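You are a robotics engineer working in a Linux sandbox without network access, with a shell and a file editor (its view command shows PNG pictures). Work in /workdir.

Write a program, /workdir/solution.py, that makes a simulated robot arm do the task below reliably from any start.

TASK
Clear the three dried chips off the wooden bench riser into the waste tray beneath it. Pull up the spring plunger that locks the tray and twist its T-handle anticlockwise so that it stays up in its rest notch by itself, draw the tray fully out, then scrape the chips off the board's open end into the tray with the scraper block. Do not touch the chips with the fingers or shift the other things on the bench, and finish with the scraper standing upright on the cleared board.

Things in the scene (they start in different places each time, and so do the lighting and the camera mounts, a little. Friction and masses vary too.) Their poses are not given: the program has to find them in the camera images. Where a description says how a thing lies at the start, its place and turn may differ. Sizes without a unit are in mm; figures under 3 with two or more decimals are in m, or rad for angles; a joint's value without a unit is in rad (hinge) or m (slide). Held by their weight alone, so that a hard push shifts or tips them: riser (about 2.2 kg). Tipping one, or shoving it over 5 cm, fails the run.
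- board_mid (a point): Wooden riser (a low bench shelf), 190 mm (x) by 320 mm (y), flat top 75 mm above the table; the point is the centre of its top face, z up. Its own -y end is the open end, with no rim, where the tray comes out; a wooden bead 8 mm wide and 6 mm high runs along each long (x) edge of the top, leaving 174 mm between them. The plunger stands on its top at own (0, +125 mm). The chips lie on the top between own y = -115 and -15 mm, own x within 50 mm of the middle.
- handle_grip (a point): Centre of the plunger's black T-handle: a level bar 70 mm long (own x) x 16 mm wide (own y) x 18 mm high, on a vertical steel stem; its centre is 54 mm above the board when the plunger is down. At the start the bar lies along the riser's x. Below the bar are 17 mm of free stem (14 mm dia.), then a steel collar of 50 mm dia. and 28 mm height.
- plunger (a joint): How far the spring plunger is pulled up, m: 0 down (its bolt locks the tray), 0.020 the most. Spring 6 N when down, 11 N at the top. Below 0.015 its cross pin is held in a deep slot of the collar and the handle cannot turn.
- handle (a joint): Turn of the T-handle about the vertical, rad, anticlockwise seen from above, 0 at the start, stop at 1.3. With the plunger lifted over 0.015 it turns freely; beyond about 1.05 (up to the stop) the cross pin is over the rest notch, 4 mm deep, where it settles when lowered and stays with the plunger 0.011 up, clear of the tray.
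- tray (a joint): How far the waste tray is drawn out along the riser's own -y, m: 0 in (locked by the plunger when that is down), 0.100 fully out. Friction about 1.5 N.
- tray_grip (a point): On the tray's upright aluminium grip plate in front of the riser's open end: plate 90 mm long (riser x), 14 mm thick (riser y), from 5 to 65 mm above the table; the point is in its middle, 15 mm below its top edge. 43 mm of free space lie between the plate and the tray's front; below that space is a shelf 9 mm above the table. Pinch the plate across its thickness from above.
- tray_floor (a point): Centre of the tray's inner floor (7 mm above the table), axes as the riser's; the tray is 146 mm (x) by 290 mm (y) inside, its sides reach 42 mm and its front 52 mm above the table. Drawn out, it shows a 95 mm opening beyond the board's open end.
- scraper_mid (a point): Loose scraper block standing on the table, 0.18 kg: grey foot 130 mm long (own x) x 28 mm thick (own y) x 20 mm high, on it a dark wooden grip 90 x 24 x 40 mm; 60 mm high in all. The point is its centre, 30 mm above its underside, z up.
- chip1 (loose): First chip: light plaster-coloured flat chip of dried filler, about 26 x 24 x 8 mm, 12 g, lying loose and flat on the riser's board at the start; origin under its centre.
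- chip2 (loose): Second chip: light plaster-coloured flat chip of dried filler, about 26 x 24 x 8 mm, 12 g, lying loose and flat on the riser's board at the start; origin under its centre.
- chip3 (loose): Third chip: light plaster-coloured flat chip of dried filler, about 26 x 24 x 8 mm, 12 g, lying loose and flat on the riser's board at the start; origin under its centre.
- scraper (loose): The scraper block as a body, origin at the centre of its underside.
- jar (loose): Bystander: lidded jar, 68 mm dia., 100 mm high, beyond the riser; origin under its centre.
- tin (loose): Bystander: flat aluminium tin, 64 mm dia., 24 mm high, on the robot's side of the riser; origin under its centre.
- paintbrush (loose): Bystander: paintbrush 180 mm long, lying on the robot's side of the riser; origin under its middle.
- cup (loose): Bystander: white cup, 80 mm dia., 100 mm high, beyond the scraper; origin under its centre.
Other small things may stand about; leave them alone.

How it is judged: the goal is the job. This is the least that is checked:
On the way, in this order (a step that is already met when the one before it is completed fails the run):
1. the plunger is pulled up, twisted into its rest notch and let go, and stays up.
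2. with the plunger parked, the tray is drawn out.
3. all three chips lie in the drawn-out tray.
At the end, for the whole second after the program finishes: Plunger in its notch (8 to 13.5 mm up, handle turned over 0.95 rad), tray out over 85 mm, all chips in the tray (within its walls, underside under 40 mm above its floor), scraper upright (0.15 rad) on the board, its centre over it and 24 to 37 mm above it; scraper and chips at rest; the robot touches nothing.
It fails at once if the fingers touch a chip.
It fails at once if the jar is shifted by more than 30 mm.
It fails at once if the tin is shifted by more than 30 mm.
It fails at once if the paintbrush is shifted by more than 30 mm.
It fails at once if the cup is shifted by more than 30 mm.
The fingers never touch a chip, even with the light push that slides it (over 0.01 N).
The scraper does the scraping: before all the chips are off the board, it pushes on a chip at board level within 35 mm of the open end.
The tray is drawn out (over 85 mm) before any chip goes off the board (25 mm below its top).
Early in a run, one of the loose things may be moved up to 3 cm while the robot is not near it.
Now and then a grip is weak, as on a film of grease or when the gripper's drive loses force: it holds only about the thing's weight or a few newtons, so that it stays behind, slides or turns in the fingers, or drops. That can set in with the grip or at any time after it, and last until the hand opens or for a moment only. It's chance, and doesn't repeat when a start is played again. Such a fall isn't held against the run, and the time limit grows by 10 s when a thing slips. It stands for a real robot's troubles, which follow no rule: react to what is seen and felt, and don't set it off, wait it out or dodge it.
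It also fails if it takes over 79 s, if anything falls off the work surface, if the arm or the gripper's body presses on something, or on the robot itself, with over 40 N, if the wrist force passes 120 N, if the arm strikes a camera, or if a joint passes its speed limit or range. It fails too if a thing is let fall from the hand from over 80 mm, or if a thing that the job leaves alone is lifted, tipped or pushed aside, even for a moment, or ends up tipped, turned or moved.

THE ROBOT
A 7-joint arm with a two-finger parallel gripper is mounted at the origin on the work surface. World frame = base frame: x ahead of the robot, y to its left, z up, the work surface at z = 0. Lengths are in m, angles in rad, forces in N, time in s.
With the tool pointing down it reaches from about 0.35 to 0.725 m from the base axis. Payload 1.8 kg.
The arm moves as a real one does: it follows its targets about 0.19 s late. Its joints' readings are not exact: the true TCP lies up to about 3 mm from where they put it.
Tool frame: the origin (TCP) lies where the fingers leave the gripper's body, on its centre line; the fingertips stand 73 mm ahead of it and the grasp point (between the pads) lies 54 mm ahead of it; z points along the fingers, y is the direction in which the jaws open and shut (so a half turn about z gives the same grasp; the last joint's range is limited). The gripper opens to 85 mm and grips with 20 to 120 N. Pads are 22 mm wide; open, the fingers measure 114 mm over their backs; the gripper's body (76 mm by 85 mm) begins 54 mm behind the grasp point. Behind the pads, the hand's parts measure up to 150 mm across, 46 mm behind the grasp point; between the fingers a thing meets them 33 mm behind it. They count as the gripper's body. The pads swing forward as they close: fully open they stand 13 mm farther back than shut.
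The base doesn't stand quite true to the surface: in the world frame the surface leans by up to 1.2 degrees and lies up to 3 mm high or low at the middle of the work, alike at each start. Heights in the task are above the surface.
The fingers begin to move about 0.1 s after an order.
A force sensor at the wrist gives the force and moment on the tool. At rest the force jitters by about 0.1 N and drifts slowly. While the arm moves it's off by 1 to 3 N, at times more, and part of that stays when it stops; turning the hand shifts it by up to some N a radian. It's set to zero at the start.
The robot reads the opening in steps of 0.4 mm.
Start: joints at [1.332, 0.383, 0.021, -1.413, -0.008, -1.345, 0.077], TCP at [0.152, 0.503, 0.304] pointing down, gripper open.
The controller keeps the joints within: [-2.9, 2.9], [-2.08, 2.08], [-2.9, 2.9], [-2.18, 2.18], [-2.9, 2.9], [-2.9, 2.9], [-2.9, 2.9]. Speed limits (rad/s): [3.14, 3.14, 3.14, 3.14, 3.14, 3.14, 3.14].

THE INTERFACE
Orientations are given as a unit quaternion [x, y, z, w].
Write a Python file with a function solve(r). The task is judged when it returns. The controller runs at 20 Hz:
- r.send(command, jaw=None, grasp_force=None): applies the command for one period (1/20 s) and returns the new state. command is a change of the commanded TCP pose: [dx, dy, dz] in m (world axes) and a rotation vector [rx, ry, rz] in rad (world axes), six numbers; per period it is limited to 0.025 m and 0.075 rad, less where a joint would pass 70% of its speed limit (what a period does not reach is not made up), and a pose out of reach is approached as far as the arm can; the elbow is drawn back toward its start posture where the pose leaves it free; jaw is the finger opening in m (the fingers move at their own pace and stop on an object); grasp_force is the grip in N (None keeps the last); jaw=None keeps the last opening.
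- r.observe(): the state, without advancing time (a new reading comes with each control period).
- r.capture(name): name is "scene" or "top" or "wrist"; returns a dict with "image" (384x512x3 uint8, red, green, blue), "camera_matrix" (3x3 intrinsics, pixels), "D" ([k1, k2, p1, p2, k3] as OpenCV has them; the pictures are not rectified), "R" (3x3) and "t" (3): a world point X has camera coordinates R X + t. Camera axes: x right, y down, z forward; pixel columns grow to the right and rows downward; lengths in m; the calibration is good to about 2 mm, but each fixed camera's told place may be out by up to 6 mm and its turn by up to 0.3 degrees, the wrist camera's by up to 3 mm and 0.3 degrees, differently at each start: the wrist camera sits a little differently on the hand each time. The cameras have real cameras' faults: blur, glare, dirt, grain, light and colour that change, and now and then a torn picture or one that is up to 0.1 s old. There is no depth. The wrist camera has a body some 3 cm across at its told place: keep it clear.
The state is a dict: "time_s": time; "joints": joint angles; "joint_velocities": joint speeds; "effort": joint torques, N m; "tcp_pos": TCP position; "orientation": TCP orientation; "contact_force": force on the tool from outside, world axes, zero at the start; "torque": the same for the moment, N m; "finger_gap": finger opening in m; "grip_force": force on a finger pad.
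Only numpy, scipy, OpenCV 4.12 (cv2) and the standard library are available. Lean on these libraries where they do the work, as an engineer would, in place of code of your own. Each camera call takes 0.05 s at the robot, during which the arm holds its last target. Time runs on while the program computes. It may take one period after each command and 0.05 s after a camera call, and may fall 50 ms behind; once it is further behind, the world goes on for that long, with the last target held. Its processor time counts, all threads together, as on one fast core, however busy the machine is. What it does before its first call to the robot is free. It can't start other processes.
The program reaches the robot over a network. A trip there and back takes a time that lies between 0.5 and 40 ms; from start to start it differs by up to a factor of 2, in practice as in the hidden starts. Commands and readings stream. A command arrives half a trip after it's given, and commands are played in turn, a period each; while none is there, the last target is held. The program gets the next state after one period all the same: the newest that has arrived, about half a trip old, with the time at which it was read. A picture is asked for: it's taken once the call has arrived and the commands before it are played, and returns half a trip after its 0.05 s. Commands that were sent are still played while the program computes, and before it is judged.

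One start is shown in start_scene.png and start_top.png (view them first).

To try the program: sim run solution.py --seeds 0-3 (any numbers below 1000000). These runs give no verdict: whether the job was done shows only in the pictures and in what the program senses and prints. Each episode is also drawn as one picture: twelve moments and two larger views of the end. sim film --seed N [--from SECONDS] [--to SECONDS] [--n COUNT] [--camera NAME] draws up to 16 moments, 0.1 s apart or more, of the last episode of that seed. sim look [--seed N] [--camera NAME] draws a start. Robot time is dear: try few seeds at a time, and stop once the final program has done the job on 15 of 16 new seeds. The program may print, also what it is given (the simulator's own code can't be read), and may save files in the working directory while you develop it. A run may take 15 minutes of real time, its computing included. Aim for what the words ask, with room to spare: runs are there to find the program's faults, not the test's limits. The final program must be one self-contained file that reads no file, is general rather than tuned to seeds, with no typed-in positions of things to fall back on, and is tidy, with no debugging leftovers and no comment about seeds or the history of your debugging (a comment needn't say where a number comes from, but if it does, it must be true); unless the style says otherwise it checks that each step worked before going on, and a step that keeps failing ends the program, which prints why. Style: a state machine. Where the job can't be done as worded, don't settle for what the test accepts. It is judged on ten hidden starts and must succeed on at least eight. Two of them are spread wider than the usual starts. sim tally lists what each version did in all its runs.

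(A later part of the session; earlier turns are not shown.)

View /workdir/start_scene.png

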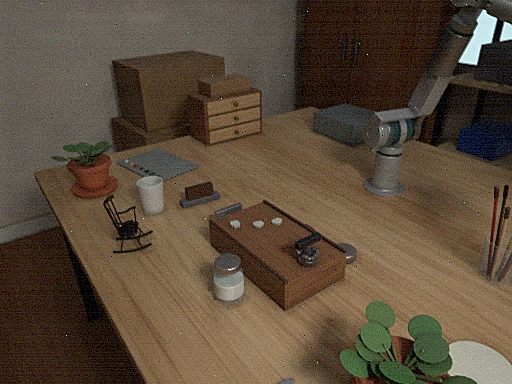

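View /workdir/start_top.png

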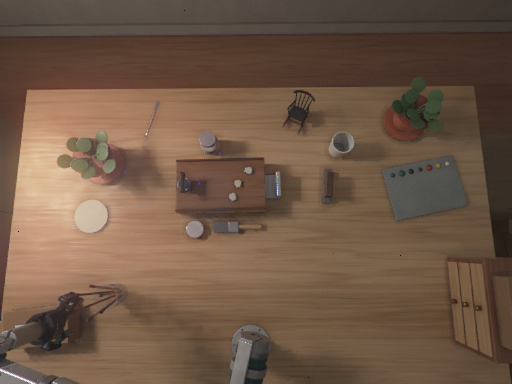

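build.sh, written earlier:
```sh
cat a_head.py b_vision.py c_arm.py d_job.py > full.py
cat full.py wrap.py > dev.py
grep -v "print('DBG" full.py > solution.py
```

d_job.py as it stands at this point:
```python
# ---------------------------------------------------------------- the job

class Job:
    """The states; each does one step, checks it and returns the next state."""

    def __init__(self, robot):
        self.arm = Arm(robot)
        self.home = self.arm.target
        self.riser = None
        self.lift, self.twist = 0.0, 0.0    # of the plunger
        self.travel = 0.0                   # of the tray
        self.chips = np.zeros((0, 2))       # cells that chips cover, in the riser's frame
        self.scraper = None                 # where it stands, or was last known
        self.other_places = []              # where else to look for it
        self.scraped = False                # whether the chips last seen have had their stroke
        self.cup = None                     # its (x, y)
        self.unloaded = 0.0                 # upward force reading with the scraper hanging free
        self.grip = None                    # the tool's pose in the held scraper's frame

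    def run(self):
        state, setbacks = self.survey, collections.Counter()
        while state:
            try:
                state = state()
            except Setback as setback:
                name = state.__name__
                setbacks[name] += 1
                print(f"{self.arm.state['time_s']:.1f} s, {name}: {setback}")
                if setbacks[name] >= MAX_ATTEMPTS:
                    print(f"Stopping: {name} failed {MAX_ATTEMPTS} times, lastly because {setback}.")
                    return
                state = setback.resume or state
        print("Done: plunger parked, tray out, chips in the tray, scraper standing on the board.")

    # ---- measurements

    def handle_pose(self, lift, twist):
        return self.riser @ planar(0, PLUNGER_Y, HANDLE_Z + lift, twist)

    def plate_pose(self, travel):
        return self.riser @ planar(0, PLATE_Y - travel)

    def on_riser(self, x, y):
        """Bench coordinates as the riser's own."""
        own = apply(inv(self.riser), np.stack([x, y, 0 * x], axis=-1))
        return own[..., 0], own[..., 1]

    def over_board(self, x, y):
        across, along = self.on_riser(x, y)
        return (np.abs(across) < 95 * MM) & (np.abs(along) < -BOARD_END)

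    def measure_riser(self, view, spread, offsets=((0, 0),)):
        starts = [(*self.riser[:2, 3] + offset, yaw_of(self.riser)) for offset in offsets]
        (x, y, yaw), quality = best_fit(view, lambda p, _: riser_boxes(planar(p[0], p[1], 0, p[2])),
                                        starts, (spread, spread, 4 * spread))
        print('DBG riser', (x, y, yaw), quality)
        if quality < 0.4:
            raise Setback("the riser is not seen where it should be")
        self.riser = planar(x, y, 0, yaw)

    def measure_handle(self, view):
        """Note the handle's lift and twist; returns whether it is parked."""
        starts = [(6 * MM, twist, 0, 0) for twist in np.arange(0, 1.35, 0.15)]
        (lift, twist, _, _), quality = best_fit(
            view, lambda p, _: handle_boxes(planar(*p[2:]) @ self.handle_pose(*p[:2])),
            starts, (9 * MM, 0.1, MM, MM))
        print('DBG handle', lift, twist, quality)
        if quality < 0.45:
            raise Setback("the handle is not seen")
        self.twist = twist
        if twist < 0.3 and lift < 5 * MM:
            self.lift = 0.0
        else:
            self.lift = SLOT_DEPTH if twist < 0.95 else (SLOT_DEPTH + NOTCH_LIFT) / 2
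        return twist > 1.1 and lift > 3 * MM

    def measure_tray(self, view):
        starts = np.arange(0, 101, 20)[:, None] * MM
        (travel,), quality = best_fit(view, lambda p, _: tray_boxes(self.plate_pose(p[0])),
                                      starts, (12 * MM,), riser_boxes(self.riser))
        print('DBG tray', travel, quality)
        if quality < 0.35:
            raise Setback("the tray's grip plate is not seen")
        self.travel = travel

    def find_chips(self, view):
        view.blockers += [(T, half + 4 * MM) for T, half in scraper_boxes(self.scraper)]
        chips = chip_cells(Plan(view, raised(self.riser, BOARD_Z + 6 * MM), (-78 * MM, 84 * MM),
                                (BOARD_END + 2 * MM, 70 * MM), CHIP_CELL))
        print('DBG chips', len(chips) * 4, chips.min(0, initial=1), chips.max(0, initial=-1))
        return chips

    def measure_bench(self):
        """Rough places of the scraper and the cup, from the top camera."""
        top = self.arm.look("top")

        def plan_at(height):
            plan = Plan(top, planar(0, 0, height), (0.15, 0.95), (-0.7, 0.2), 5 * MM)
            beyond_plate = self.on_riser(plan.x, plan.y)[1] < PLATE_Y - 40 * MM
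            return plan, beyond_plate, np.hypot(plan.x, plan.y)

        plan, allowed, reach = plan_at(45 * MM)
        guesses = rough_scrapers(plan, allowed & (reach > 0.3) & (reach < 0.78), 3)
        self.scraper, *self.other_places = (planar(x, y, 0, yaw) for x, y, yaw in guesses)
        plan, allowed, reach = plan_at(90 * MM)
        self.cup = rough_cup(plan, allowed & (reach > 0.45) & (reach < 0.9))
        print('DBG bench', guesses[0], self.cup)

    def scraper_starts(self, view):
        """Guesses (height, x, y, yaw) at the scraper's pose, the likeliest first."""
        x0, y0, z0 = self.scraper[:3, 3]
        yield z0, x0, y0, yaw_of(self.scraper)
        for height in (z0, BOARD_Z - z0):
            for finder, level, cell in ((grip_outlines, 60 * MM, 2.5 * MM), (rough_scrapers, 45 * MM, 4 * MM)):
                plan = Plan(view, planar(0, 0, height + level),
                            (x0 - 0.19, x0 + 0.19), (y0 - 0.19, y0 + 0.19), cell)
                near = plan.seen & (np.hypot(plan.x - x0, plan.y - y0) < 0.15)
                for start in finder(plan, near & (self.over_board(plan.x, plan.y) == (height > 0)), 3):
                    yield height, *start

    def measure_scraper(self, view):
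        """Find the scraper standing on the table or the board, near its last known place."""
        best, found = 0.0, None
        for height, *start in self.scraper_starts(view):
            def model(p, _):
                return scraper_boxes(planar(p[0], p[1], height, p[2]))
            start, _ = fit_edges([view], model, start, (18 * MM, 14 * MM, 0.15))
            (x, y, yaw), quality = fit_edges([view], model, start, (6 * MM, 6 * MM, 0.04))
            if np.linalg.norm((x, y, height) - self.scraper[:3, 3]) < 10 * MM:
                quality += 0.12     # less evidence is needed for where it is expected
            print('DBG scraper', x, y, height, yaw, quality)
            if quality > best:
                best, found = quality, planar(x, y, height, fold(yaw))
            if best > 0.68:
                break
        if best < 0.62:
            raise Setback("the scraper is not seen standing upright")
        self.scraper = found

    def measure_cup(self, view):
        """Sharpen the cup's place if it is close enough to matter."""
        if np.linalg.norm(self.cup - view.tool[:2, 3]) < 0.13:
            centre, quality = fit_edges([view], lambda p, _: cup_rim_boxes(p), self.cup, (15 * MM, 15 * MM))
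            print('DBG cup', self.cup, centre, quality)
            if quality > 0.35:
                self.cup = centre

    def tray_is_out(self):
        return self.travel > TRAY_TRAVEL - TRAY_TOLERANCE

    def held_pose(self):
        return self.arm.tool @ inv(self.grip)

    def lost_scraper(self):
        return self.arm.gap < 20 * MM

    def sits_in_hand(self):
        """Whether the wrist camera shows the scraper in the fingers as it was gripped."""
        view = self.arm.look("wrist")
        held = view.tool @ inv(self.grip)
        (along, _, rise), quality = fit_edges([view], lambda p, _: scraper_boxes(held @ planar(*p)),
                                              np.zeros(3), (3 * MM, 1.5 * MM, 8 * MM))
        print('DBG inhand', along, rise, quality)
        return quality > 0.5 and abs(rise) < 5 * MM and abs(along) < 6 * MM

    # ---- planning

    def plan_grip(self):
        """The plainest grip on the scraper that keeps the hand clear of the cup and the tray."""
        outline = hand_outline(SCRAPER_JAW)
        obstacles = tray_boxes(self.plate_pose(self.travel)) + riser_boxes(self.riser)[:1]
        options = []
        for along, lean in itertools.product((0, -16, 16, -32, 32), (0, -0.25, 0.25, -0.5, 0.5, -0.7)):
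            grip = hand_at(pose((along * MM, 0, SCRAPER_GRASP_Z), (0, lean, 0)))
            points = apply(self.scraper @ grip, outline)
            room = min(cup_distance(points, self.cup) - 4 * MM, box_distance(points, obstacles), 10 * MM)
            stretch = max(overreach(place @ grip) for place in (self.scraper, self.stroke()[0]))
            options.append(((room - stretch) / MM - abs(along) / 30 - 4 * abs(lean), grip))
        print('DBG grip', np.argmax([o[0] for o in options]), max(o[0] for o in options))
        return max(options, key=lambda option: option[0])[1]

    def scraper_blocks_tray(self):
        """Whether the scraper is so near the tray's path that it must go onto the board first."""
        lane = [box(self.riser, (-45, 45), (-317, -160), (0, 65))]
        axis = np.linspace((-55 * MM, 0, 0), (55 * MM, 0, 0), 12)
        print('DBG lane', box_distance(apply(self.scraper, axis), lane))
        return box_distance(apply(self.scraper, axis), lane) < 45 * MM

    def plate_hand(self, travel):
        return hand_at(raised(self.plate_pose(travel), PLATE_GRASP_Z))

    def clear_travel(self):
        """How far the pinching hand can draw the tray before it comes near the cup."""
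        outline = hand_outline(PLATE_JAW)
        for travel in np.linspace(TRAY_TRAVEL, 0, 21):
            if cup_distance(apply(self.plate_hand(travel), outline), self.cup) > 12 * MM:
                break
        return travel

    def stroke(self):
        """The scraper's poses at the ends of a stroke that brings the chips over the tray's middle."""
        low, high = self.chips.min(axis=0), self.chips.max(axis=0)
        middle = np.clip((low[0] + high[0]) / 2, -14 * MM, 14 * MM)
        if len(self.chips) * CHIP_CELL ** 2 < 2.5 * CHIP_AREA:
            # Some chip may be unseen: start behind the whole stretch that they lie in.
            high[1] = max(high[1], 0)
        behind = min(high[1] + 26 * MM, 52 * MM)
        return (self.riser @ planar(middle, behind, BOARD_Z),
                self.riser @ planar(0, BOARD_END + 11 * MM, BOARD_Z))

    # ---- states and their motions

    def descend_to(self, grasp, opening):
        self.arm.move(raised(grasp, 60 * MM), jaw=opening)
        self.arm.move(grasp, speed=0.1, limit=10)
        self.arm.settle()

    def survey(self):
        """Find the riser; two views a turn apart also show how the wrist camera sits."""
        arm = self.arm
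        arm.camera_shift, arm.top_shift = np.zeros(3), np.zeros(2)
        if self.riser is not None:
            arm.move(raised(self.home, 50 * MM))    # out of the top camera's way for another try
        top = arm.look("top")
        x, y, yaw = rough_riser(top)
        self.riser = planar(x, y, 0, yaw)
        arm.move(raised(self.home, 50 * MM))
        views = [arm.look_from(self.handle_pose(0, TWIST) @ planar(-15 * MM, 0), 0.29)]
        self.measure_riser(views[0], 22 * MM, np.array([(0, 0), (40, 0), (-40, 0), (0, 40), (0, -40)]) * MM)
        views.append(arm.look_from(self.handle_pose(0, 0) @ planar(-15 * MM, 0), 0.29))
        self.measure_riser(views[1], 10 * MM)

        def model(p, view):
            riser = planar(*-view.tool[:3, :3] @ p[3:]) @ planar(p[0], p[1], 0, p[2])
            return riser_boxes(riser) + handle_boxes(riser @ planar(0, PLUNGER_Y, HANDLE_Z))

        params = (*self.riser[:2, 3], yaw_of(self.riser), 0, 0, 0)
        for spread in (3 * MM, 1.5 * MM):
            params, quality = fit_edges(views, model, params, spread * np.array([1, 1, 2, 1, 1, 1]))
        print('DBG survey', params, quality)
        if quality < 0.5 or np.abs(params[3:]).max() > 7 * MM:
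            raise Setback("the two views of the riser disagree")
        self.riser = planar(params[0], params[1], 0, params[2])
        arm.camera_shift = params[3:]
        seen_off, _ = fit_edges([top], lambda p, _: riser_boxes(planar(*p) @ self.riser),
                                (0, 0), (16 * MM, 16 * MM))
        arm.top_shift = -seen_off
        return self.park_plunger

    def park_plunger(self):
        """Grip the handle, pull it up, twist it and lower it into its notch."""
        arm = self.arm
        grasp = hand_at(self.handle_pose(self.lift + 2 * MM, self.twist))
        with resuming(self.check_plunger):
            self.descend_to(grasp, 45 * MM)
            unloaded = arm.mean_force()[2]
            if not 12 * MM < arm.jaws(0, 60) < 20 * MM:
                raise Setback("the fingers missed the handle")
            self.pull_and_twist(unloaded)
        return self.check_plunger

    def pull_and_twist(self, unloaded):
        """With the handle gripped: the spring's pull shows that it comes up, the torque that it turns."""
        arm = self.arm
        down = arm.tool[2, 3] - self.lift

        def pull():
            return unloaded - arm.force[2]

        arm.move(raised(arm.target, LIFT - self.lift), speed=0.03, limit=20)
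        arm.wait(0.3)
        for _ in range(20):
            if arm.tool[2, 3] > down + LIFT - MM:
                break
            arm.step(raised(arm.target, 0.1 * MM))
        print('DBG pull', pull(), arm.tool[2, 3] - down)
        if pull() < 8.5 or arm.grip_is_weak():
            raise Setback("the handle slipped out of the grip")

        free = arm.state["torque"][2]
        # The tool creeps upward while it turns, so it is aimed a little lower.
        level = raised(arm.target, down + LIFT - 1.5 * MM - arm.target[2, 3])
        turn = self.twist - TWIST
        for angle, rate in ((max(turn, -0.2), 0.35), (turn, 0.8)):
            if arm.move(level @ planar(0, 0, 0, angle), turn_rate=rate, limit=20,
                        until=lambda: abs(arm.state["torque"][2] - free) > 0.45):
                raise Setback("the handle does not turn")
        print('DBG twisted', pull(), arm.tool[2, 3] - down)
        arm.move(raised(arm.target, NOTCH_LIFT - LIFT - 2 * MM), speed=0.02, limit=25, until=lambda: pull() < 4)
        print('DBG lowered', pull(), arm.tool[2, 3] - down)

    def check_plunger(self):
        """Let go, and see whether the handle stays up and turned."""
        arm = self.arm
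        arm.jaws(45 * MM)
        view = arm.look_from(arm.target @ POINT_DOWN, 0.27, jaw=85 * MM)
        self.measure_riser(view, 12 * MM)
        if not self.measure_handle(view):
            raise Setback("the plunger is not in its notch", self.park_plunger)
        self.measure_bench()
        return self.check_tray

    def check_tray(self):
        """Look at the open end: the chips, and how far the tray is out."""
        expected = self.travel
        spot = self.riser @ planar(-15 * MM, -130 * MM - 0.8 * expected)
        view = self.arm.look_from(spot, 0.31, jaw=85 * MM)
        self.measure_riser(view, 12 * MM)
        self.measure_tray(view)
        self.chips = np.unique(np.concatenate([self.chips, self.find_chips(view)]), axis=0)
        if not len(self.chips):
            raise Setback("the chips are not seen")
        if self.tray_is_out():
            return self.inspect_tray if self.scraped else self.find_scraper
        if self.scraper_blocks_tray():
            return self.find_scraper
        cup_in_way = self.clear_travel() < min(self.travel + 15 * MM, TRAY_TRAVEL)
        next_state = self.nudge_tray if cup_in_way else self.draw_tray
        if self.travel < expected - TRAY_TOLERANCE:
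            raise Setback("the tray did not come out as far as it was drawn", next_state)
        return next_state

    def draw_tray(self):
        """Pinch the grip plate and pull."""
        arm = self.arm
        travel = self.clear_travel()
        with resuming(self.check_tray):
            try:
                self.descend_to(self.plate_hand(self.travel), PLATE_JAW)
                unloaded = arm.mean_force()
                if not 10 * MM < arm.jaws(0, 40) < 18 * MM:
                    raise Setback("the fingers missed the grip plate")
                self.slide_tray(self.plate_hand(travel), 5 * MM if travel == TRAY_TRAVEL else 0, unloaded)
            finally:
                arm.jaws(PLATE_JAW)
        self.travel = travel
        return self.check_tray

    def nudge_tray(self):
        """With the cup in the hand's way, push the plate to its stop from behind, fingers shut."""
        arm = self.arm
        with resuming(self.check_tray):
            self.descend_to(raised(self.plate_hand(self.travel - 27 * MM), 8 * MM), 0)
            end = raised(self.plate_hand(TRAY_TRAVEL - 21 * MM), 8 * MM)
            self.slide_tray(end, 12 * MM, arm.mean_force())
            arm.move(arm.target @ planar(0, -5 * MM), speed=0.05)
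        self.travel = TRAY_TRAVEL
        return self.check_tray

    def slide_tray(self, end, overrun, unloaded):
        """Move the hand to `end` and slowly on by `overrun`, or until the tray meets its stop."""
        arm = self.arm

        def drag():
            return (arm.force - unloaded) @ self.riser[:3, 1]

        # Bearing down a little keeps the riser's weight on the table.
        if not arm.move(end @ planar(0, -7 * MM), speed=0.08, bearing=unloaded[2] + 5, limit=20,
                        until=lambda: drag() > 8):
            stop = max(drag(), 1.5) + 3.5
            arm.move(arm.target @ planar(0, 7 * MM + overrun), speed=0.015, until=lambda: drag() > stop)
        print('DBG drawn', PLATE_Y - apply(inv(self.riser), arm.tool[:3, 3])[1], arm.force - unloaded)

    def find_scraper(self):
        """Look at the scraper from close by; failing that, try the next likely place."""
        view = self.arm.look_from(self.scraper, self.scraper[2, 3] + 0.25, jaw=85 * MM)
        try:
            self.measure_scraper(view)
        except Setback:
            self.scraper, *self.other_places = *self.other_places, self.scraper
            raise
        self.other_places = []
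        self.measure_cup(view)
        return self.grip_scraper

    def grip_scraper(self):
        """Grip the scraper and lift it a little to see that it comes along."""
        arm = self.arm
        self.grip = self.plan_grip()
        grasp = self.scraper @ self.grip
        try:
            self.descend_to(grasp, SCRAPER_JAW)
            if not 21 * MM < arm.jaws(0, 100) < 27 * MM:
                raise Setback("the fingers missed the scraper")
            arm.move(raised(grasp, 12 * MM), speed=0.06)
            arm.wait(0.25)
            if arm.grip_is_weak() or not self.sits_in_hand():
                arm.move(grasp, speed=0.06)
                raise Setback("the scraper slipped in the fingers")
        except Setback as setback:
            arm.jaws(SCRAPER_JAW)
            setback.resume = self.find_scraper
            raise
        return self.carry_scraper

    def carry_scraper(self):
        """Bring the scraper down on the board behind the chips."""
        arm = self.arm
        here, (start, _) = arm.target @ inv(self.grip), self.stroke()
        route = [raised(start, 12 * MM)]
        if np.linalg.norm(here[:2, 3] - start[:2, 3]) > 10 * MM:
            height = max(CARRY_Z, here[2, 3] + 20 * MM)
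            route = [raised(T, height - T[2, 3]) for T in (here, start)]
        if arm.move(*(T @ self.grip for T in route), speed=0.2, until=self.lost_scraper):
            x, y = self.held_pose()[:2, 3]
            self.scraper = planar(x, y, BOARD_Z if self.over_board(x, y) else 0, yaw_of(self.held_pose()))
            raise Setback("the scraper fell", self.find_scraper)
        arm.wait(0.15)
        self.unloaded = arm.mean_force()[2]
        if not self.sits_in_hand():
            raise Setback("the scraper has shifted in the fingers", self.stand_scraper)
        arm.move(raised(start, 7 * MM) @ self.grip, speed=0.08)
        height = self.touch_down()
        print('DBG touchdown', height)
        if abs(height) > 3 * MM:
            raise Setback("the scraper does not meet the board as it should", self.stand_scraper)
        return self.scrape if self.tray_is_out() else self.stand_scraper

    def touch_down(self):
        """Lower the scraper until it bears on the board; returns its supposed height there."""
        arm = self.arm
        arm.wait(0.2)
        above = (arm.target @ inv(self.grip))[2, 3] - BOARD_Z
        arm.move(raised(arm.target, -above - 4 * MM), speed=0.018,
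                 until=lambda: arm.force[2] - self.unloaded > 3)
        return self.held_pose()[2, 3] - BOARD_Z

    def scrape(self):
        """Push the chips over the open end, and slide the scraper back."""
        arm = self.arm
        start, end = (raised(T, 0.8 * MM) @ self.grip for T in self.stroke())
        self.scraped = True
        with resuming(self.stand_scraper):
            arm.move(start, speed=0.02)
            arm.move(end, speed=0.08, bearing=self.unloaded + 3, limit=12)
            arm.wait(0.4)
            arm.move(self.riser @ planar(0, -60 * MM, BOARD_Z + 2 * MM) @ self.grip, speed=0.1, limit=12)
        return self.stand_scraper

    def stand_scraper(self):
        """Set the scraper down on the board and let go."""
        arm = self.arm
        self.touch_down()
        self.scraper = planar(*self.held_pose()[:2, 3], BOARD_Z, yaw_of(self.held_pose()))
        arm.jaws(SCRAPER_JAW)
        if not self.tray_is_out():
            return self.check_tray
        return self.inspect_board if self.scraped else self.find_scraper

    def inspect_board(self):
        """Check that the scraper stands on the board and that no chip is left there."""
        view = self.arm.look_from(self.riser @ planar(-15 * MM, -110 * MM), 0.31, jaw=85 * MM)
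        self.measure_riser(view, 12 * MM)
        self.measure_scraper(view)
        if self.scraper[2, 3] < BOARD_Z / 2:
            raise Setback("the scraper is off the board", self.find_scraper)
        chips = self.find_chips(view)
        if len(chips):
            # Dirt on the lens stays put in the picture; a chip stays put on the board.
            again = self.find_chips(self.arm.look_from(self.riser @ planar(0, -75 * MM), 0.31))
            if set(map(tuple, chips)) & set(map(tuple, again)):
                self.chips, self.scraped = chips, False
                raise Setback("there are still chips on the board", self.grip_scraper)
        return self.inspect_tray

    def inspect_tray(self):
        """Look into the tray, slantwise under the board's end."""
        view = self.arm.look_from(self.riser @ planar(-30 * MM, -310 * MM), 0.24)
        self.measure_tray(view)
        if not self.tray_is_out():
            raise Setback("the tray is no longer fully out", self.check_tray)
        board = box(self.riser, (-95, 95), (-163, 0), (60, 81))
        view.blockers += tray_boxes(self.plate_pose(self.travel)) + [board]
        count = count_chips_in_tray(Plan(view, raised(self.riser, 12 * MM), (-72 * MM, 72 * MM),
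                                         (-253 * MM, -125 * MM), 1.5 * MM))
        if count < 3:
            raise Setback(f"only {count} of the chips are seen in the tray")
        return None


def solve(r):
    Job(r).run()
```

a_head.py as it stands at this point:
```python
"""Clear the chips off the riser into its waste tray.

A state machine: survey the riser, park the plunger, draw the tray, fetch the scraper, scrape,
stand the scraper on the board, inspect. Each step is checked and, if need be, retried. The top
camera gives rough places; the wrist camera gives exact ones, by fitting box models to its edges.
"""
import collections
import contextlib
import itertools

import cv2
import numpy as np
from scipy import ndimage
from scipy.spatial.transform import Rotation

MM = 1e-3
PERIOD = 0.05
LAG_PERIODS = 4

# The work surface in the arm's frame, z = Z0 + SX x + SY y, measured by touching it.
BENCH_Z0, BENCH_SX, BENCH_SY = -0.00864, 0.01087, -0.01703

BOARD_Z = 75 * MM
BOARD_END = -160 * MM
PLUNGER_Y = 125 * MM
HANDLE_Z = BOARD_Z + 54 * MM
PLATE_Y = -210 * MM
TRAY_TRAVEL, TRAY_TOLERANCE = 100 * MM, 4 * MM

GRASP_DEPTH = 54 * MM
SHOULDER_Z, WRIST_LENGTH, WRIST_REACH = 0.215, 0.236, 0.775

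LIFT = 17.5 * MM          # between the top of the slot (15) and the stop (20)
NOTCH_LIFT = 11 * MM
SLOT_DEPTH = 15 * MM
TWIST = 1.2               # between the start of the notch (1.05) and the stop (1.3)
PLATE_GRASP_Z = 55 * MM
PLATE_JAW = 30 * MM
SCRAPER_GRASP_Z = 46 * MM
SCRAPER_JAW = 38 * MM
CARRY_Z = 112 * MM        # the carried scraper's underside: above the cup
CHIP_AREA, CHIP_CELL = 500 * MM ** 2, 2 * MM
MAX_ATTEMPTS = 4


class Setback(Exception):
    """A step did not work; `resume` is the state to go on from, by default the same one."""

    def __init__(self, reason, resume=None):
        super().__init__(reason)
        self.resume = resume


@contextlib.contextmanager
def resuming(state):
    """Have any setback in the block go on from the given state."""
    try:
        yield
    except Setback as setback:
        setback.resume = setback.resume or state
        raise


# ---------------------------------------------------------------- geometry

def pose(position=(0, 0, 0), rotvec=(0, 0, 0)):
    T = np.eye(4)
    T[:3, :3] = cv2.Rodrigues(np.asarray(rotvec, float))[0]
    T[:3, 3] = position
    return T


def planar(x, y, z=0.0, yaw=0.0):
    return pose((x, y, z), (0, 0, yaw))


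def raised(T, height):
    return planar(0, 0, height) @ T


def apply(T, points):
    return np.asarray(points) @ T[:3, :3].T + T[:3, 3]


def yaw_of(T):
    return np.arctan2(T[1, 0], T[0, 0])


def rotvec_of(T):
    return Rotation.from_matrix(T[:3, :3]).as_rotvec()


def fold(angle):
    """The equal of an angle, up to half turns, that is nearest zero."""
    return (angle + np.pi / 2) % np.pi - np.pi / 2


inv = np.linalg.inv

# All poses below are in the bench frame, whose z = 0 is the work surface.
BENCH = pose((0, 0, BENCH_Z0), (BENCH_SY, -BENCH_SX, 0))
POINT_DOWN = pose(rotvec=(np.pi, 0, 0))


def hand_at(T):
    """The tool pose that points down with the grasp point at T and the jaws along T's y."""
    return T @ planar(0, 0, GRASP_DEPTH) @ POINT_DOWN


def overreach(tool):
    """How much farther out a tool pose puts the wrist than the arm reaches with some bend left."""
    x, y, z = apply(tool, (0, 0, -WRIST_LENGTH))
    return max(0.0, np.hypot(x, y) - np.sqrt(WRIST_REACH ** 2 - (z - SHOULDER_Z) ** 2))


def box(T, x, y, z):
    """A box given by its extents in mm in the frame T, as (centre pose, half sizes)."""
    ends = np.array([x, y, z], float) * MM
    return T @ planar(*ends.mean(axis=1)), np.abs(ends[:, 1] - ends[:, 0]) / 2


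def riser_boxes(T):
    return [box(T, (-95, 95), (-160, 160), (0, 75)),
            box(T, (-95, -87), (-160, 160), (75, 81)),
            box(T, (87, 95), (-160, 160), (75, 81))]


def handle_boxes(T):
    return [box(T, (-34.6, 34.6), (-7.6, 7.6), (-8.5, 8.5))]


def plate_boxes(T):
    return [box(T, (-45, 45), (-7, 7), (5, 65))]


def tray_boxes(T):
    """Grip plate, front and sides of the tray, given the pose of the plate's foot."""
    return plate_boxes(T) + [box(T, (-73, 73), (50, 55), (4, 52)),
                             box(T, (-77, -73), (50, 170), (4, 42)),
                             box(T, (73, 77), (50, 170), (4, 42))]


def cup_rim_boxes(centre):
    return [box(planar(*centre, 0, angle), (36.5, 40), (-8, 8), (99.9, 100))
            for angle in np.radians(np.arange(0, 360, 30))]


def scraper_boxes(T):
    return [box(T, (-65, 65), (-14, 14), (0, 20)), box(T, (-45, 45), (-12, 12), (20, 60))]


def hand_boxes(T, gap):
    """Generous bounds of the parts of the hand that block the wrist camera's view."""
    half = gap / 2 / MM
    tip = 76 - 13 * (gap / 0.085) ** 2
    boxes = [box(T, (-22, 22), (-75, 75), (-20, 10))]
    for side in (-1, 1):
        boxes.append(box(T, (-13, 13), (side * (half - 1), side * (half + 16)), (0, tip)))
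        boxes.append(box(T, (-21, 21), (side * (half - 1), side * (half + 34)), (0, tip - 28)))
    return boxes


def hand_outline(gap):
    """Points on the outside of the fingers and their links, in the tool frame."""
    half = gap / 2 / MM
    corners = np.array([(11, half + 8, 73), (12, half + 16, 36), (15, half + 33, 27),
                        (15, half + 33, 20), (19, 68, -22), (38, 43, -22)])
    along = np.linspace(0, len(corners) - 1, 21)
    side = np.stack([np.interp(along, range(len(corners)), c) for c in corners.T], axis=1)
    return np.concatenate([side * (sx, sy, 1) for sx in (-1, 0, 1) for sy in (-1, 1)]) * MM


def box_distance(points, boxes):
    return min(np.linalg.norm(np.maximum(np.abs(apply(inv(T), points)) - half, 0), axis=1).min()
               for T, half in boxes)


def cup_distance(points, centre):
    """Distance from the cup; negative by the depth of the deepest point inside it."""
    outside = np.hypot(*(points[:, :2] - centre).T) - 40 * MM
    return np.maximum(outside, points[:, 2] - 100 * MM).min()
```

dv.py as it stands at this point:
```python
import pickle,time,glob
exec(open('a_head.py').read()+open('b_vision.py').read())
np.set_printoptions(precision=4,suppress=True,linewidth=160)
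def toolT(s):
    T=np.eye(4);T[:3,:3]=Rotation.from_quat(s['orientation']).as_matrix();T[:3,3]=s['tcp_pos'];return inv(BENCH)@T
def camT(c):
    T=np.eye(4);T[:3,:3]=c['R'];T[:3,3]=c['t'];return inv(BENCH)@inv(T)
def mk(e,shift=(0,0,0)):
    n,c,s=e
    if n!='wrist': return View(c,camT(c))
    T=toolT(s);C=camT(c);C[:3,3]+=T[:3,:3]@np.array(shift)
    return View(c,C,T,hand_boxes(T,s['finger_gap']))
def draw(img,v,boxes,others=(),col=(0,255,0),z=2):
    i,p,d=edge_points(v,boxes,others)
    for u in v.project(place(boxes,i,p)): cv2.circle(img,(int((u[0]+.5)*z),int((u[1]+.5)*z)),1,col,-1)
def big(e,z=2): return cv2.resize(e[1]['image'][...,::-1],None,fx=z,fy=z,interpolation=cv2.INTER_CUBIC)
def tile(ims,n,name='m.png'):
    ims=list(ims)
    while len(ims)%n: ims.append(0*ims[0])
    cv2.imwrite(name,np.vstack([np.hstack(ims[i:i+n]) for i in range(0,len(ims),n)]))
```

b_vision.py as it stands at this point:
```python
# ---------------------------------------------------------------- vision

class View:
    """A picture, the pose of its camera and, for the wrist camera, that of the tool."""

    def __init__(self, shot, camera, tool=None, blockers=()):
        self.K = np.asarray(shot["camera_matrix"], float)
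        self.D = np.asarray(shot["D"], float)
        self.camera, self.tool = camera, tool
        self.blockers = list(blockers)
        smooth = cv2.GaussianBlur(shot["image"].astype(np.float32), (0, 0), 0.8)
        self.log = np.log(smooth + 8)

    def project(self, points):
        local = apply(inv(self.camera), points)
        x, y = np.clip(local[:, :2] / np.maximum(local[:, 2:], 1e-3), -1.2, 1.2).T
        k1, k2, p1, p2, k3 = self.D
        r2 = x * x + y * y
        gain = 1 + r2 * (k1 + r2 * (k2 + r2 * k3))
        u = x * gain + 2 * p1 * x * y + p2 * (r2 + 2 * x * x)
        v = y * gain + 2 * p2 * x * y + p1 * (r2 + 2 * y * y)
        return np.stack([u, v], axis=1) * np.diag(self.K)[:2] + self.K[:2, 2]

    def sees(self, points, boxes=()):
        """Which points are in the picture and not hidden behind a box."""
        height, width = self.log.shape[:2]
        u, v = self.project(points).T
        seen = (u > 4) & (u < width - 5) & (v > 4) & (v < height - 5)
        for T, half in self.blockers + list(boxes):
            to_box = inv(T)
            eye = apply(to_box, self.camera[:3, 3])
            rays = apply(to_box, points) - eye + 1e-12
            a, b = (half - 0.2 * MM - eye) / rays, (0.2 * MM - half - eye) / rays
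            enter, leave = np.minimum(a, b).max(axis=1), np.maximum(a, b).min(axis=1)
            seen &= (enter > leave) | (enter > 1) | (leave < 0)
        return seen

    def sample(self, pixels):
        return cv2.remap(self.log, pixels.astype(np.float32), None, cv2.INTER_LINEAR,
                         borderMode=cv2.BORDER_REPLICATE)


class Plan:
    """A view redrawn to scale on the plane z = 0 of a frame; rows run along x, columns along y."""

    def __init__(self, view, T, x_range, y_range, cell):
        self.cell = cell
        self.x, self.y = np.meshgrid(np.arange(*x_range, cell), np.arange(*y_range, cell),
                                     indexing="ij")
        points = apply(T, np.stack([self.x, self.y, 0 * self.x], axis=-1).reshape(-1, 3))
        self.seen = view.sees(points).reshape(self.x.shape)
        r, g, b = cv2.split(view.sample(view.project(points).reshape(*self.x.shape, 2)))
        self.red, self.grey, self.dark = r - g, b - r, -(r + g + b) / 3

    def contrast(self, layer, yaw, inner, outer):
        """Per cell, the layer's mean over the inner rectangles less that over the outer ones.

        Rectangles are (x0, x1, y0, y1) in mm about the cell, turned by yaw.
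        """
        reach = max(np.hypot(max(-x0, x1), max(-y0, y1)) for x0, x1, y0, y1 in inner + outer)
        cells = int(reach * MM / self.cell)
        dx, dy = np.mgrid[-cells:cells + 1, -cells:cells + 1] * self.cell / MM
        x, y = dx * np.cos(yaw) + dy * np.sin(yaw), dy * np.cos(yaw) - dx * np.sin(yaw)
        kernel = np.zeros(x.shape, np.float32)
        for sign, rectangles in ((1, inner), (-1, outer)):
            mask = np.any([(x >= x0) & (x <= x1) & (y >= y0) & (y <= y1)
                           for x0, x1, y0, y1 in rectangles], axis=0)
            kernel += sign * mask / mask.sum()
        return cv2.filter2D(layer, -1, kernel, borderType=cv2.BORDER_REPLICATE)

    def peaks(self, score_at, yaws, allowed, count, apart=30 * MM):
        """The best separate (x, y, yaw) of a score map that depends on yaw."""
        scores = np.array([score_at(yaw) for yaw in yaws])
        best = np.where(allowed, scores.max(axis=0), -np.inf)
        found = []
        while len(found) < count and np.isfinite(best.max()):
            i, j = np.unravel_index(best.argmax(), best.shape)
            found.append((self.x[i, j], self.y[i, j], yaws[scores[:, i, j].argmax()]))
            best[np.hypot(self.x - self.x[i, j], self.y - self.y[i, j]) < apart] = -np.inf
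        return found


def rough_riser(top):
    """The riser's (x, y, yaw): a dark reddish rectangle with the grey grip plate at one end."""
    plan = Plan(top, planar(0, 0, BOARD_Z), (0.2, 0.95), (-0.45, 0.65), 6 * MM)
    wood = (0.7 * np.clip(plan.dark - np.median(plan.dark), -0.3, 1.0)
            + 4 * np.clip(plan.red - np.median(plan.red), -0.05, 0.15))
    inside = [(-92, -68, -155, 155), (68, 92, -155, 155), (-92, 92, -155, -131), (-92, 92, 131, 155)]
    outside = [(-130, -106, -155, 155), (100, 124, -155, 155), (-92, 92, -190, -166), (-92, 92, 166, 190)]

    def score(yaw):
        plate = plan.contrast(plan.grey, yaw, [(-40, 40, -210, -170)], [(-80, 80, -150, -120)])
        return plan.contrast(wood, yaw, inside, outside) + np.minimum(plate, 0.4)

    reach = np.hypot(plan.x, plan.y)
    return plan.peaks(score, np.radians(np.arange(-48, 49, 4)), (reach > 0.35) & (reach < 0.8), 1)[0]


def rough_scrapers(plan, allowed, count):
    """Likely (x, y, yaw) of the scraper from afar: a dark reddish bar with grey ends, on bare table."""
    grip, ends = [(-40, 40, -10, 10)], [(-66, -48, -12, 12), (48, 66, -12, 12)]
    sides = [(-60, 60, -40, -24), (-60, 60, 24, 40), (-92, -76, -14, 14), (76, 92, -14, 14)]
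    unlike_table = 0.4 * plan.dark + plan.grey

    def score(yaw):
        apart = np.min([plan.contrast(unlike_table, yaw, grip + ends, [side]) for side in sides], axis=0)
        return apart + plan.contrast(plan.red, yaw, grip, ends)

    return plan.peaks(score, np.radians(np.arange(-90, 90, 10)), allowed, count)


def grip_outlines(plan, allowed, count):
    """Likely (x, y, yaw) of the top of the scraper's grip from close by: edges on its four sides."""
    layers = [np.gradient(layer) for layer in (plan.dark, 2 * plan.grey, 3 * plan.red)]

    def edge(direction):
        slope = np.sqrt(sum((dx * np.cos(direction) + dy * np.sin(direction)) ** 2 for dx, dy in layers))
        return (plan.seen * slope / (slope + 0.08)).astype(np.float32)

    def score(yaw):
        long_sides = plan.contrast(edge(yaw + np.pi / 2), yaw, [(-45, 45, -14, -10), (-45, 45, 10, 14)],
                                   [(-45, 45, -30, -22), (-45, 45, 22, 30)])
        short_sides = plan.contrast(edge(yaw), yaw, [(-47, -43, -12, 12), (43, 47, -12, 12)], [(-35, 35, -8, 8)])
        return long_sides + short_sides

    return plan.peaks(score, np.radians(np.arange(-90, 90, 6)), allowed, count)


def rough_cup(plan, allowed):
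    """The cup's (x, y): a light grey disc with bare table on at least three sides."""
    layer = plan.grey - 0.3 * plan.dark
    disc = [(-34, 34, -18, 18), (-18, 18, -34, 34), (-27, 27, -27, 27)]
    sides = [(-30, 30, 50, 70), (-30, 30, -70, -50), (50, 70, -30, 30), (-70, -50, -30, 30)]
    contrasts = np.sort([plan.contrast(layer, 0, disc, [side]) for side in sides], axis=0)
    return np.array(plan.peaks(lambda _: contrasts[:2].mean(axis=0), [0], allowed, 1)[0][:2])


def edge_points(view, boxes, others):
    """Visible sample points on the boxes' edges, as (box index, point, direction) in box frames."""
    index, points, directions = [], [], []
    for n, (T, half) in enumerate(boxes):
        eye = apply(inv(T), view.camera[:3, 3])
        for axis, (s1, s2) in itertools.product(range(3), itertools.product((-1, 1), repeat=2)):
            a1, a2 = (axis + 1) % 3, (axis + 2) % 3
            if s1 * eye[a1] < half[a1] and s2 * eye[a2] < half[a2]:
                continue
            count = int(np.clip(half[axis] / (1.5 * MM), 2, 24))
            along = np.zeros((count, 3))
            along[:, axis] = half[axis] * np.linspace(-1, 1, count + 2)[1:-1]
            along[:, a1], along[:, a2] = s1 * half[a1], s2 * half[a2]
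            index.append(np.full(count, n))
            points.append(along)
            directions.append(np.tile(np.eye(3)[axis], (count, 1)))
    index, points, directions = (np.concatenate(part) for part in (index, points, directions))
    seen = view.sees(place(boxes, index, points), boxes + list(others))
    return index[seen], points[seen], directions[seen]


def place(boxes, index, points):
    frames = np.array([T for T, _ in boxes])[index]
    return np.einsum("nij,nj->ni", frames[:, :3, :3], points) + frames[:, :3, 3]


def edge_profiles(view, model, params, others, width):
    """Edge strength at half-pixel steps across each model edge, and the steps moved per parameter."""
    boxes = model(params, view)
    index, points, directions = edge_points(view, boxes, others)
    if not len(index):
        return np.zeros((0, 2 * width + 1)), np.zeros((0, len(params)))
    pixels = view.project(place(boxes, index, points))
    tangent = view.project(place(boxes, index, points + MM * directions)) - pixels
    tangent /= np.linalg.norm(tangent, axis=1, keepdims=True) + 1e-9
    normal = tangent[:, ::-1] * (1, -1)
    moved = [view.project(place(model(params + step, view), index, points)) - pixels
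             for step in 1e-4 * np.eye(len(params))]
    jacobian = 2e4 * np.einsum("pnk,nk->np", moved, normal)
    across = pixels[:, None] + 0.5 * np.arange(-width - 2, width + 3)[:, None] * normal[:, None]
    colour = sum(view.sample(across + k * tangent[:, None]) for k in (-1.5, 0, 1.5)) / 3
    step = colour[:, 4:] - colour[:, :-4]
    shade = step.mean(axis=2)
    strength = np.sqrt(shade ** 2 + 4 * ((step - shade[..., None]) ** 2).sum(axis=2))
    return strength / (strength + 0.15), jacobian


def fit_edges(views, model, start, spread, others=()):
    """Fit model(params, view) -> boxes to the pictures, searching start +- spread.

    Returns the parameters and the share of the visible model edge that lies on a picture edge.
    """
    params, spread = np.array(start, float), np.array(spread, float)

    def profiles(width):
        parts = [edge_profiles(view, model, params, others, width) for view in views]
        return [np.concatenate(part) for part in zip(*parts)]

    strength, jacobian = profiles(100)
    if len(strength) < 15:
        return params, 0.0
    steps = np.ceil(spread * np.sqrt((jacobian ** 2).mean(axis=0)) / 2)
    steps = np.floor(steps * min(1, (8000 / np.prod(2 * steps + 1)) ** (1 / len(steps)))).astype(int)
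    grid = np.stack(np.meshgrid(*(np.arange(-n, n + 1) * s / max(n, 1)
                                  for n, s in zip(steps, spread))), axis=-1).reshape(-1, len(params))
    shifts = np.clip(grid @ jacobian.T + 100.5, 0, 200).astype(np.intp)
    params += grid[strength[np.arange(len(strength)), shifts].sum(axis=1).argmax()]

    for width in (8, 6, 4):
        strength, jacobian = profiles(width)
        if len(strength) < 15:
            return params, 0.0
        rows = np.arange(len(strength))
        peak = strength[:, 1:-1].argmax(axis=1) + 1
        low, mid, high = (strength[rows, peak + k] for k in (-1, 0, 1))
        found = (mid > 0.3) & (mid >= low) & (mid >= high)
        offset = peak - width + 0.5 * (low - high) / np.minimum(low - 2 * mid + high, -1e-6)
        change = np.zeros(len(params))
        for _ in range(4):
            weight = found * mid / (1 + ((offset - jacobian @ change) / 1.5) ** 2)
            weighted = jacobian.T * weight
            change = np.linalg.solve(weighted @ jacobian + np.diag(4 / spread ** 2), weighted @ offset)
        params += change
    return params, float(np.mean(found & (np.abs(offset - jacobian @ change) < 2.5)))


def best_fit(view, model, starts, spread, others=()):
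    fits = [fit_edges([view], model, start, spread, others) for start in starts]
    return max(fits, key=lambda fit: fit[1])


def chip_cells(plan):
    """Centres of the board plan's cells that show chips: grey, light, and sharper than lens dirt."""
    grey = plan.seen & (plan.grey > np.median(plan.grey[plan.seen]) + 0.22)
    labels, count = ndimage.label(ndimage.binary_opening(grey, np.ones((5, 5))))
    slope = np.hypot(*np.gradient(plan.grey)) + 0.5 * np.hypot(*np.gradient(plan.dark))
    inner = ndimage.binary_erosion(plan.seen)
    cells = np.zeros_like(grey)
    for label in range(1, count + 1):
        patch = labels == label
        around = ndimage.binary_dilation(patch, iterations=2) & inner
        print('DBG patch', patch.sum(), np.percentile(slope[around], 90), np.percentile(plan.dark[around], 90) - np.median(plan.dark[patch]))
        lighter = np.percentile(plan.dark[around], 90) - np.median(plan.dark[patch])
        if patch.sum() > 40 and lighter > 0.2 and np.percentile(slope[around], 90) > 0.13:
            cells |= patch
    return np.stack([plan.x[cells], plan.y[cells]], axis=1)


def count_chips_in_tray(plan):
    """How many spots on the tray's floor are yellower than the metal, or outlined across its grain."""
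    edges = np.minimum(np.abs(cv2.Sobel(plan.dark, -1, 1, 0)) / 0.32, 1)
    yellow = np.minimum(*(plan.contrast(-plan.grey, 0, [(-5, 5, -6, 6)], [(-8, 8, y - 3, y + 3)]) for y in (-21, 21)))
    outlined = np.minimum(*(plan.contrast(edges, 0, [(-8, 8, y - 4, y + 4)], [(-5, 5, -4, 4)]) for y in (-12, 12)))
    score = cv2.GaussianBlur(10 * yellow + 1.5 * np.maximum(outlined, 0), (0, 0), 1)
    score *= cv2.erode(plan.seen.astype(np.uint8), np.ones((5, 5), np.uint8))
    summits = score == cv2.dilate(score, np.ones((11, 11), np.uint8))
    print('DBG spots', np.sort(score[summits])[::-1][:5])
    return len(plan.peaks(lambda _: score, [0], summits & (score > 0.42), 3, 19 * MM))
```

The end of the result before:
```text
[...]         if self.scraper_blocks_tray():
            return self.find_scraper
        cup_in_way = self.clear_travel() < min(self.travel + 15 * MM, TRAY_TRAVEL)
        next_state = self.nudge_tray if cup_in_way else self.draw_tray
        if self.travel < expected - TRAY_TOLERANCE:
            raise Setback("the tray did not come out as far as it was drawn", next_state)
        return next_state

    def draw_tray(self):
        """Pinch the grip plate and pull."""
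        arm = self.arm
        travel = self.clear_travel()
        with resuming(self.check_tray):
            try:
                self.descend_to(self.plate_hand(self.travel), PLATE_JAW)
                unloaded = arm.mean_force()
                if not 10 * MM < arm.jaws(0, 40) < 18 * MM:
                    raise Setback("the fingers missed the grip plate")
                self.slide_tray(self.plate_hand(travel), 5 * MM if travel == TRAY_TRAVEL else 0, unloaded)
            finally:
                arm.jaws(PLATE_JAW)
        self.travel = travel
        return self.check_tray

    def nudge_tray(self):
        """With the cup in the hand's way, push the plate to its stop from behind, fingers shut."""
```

```bash
cd /workdir; python3 - <<'E'
s=open('d_job.py').read()
s=s.replace('''        level = raised(arm.target, down + LIFT - 1.5 * MM - arm.target[2, 3])
        turn = self.twist - TWIST
        for angle, rate in ((max(turn, -0.2), 0.35), (turn, 0.8)):
            if arm.move(level @ planar(0, 0, 0, angle), turn_rate=rate, limit=20,''','''        level = raised(arm.target, down + LIFT - 0.8 * MM - arm.target[2, 3])
        turn = self.twist - TWIST
        for angle, rate in ((max(turn, -0.2), 0.35), (turn, 0.8)):
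            if arm.move(level @ planar(0, 0, 0, angle), turn_rate=rate, limit=20,''')
s=s.replace('''        chips = chip_cells(Plan(view, raised(self.riser, BOARD_Z + 6 * MM), (-78 * MM, 84 * MM),
                                (BOARD_END + 2 * MM, 70 * MM), CHIP_CELL))
        print('DBG chips', len(chips) * 4, chips.min(0, initial=1), chips.max(0, initial=-1))
        return chips
''','''        return chip_cells(Plan(view, raised(self.riser, BOARD_Z + 6 * MM), (-78 * MM, 84 * MM),
                               (BOARD_END + 2 * MM, 70 * MM), CHIP_CELL))
''')
open('d_job.py','w').write(s)
s=open('a_head.py').read()
s=s.replace("500 * MM ** 2","600 * MM ** 2")
open('a_head.py','w').write(s)
s=open('b_vision.py').read()
s=s.replace("[(-8, 8, y - 3, y + 3)]) for y in (-21, 21)))","[(-8, 8, y - 3, y + 3)])\n                          for y in (-21, 21)))").replace("[(-5, 5, -4, 4)]) for y in (-12, 12)))","[(-5, 5, -4, 4)])\n                            for y in (-12, 12)))")
s=s.replace("yaw, [(-47, -43, -12, 12), (43, 47, -12, 12)], [(-35, 35, -8, 8)])","yaw, [(-47, -43, -12, 12), (43, 47, -12, 12)],\n                                    [(-35, 35, -8, 8)])")
open('b_vision.py','w').write(s)
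E
sh build.sh; cat > inj2.py <<'E'

_pt=Job.pull_and_twist
_send=W.send
ST={}
def pull_and_twist(self,u):
    ST.setdefault('t',self.arm.state['time_s']+2.3)
    try: return _pt(self,u)
    finally: ST['done']=1
Job.pull_and_twist=pull_and_twist
def send(s,c,**k):
    if 't' in ST and s.t>=ST['t'] and 'done' not in ST: k=dict(k,jaw=.03)
    return _send(s,c,**k)
W.send=send
E
cat dev.py inj2.py > drop.py; sim run drop.py --seeds 102 | grep -v -E "patch|lane|inhand"
```

```text
seed 102: ran (53.5 s, 1.08 s of it while the program computed)
  peaks (forces smoothed over 0.04 s; joint_speed as a share of its limit): {'wrist_N': 11.97, 'joint_speed': 0.35}
  printed:
    [2.9 #1] DBG riser (0.5712 0.2071 -0.0912) 0.7701
    [4.8 #2] DBG riser (0.5715 0.2069 -0.0915) 0.8198
    [4.8 #2] DBG survey [ 0.5713  0.2069 -0.091   0.0001  0.0002 -0.0025] 0.7379
    [9.4 #2] DBG pull 11.7075 0.0166
    [12.2 #2] DBG twisted -2.7876 0.0246
    [12.6 #2] DBG lowered -5.4299 0.0244
    [14.0 #3] DBG riser (0.5720 0.2081 -0.0928) 0.8117
    [14.0 #3] DBG handle -0.0033 0.0939 0.7528
    [14.0 #3] 14.0 s, check_plunger: the plunger is not in its notch
    [18.5 #3] DBG pull 11.5690 0.0174
    [21.1 #3] DBG twisted 11.3580 0.0167
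    [21.9 #3] DBG lowered 5.2022 0.0109
    [23.5 #4] DBG riser (0.5721 0.2095 -0.0914) 0.7898
    [23.5 #4] DBG handle 0.0099 1.2008 0.7172
    [23.5 #5] DBG bench (0.3650 -0.4400 -0.3491) [ 0.675 -0.36 ]
    [25.5 #6] DBG riser (0.5702 0.2102 -0.0910) 0.9315
    [25.5 #6] DBG tray 0.0003 0.6597
    [30.7 #6] DBG drawn 0.1005 [-1.0322  1.7285  8.6386]
    [32.8 #7] DBG riser (0.5700 0.2098 -0.0921) 0.8032
    [32.8 #7] DBG tray 0.0987 0.7059
    [35.0 #8] DBG scraper 0.3686 -0.4454 0.0000 -0.3026 0.9691
    [35.0 #8] DBG grip 0 10.0000
    [44.1 #10] DBG touchdown -0.0001
    [50.6 #11] DBG riser (0.5703 0.2102 -0.0893) 0.9295
    [50.6 #11] DBG scraper 0.5643 0.1509 0.0750 -0.0821 0.9734
    [52.0 #12] DBG tray 0.0992 0.4727
    [52.0 #12] DBG spots [1.9164 1.8325 0.9334 0.5703 0.4905]
    [52.0 #12] Done: plunger parked, tray out, chips in the tray, scraper standing on the board.
    saved 31
seed 102 drawn, picture: /workdir/pics/film_40_102.png
1 run
```

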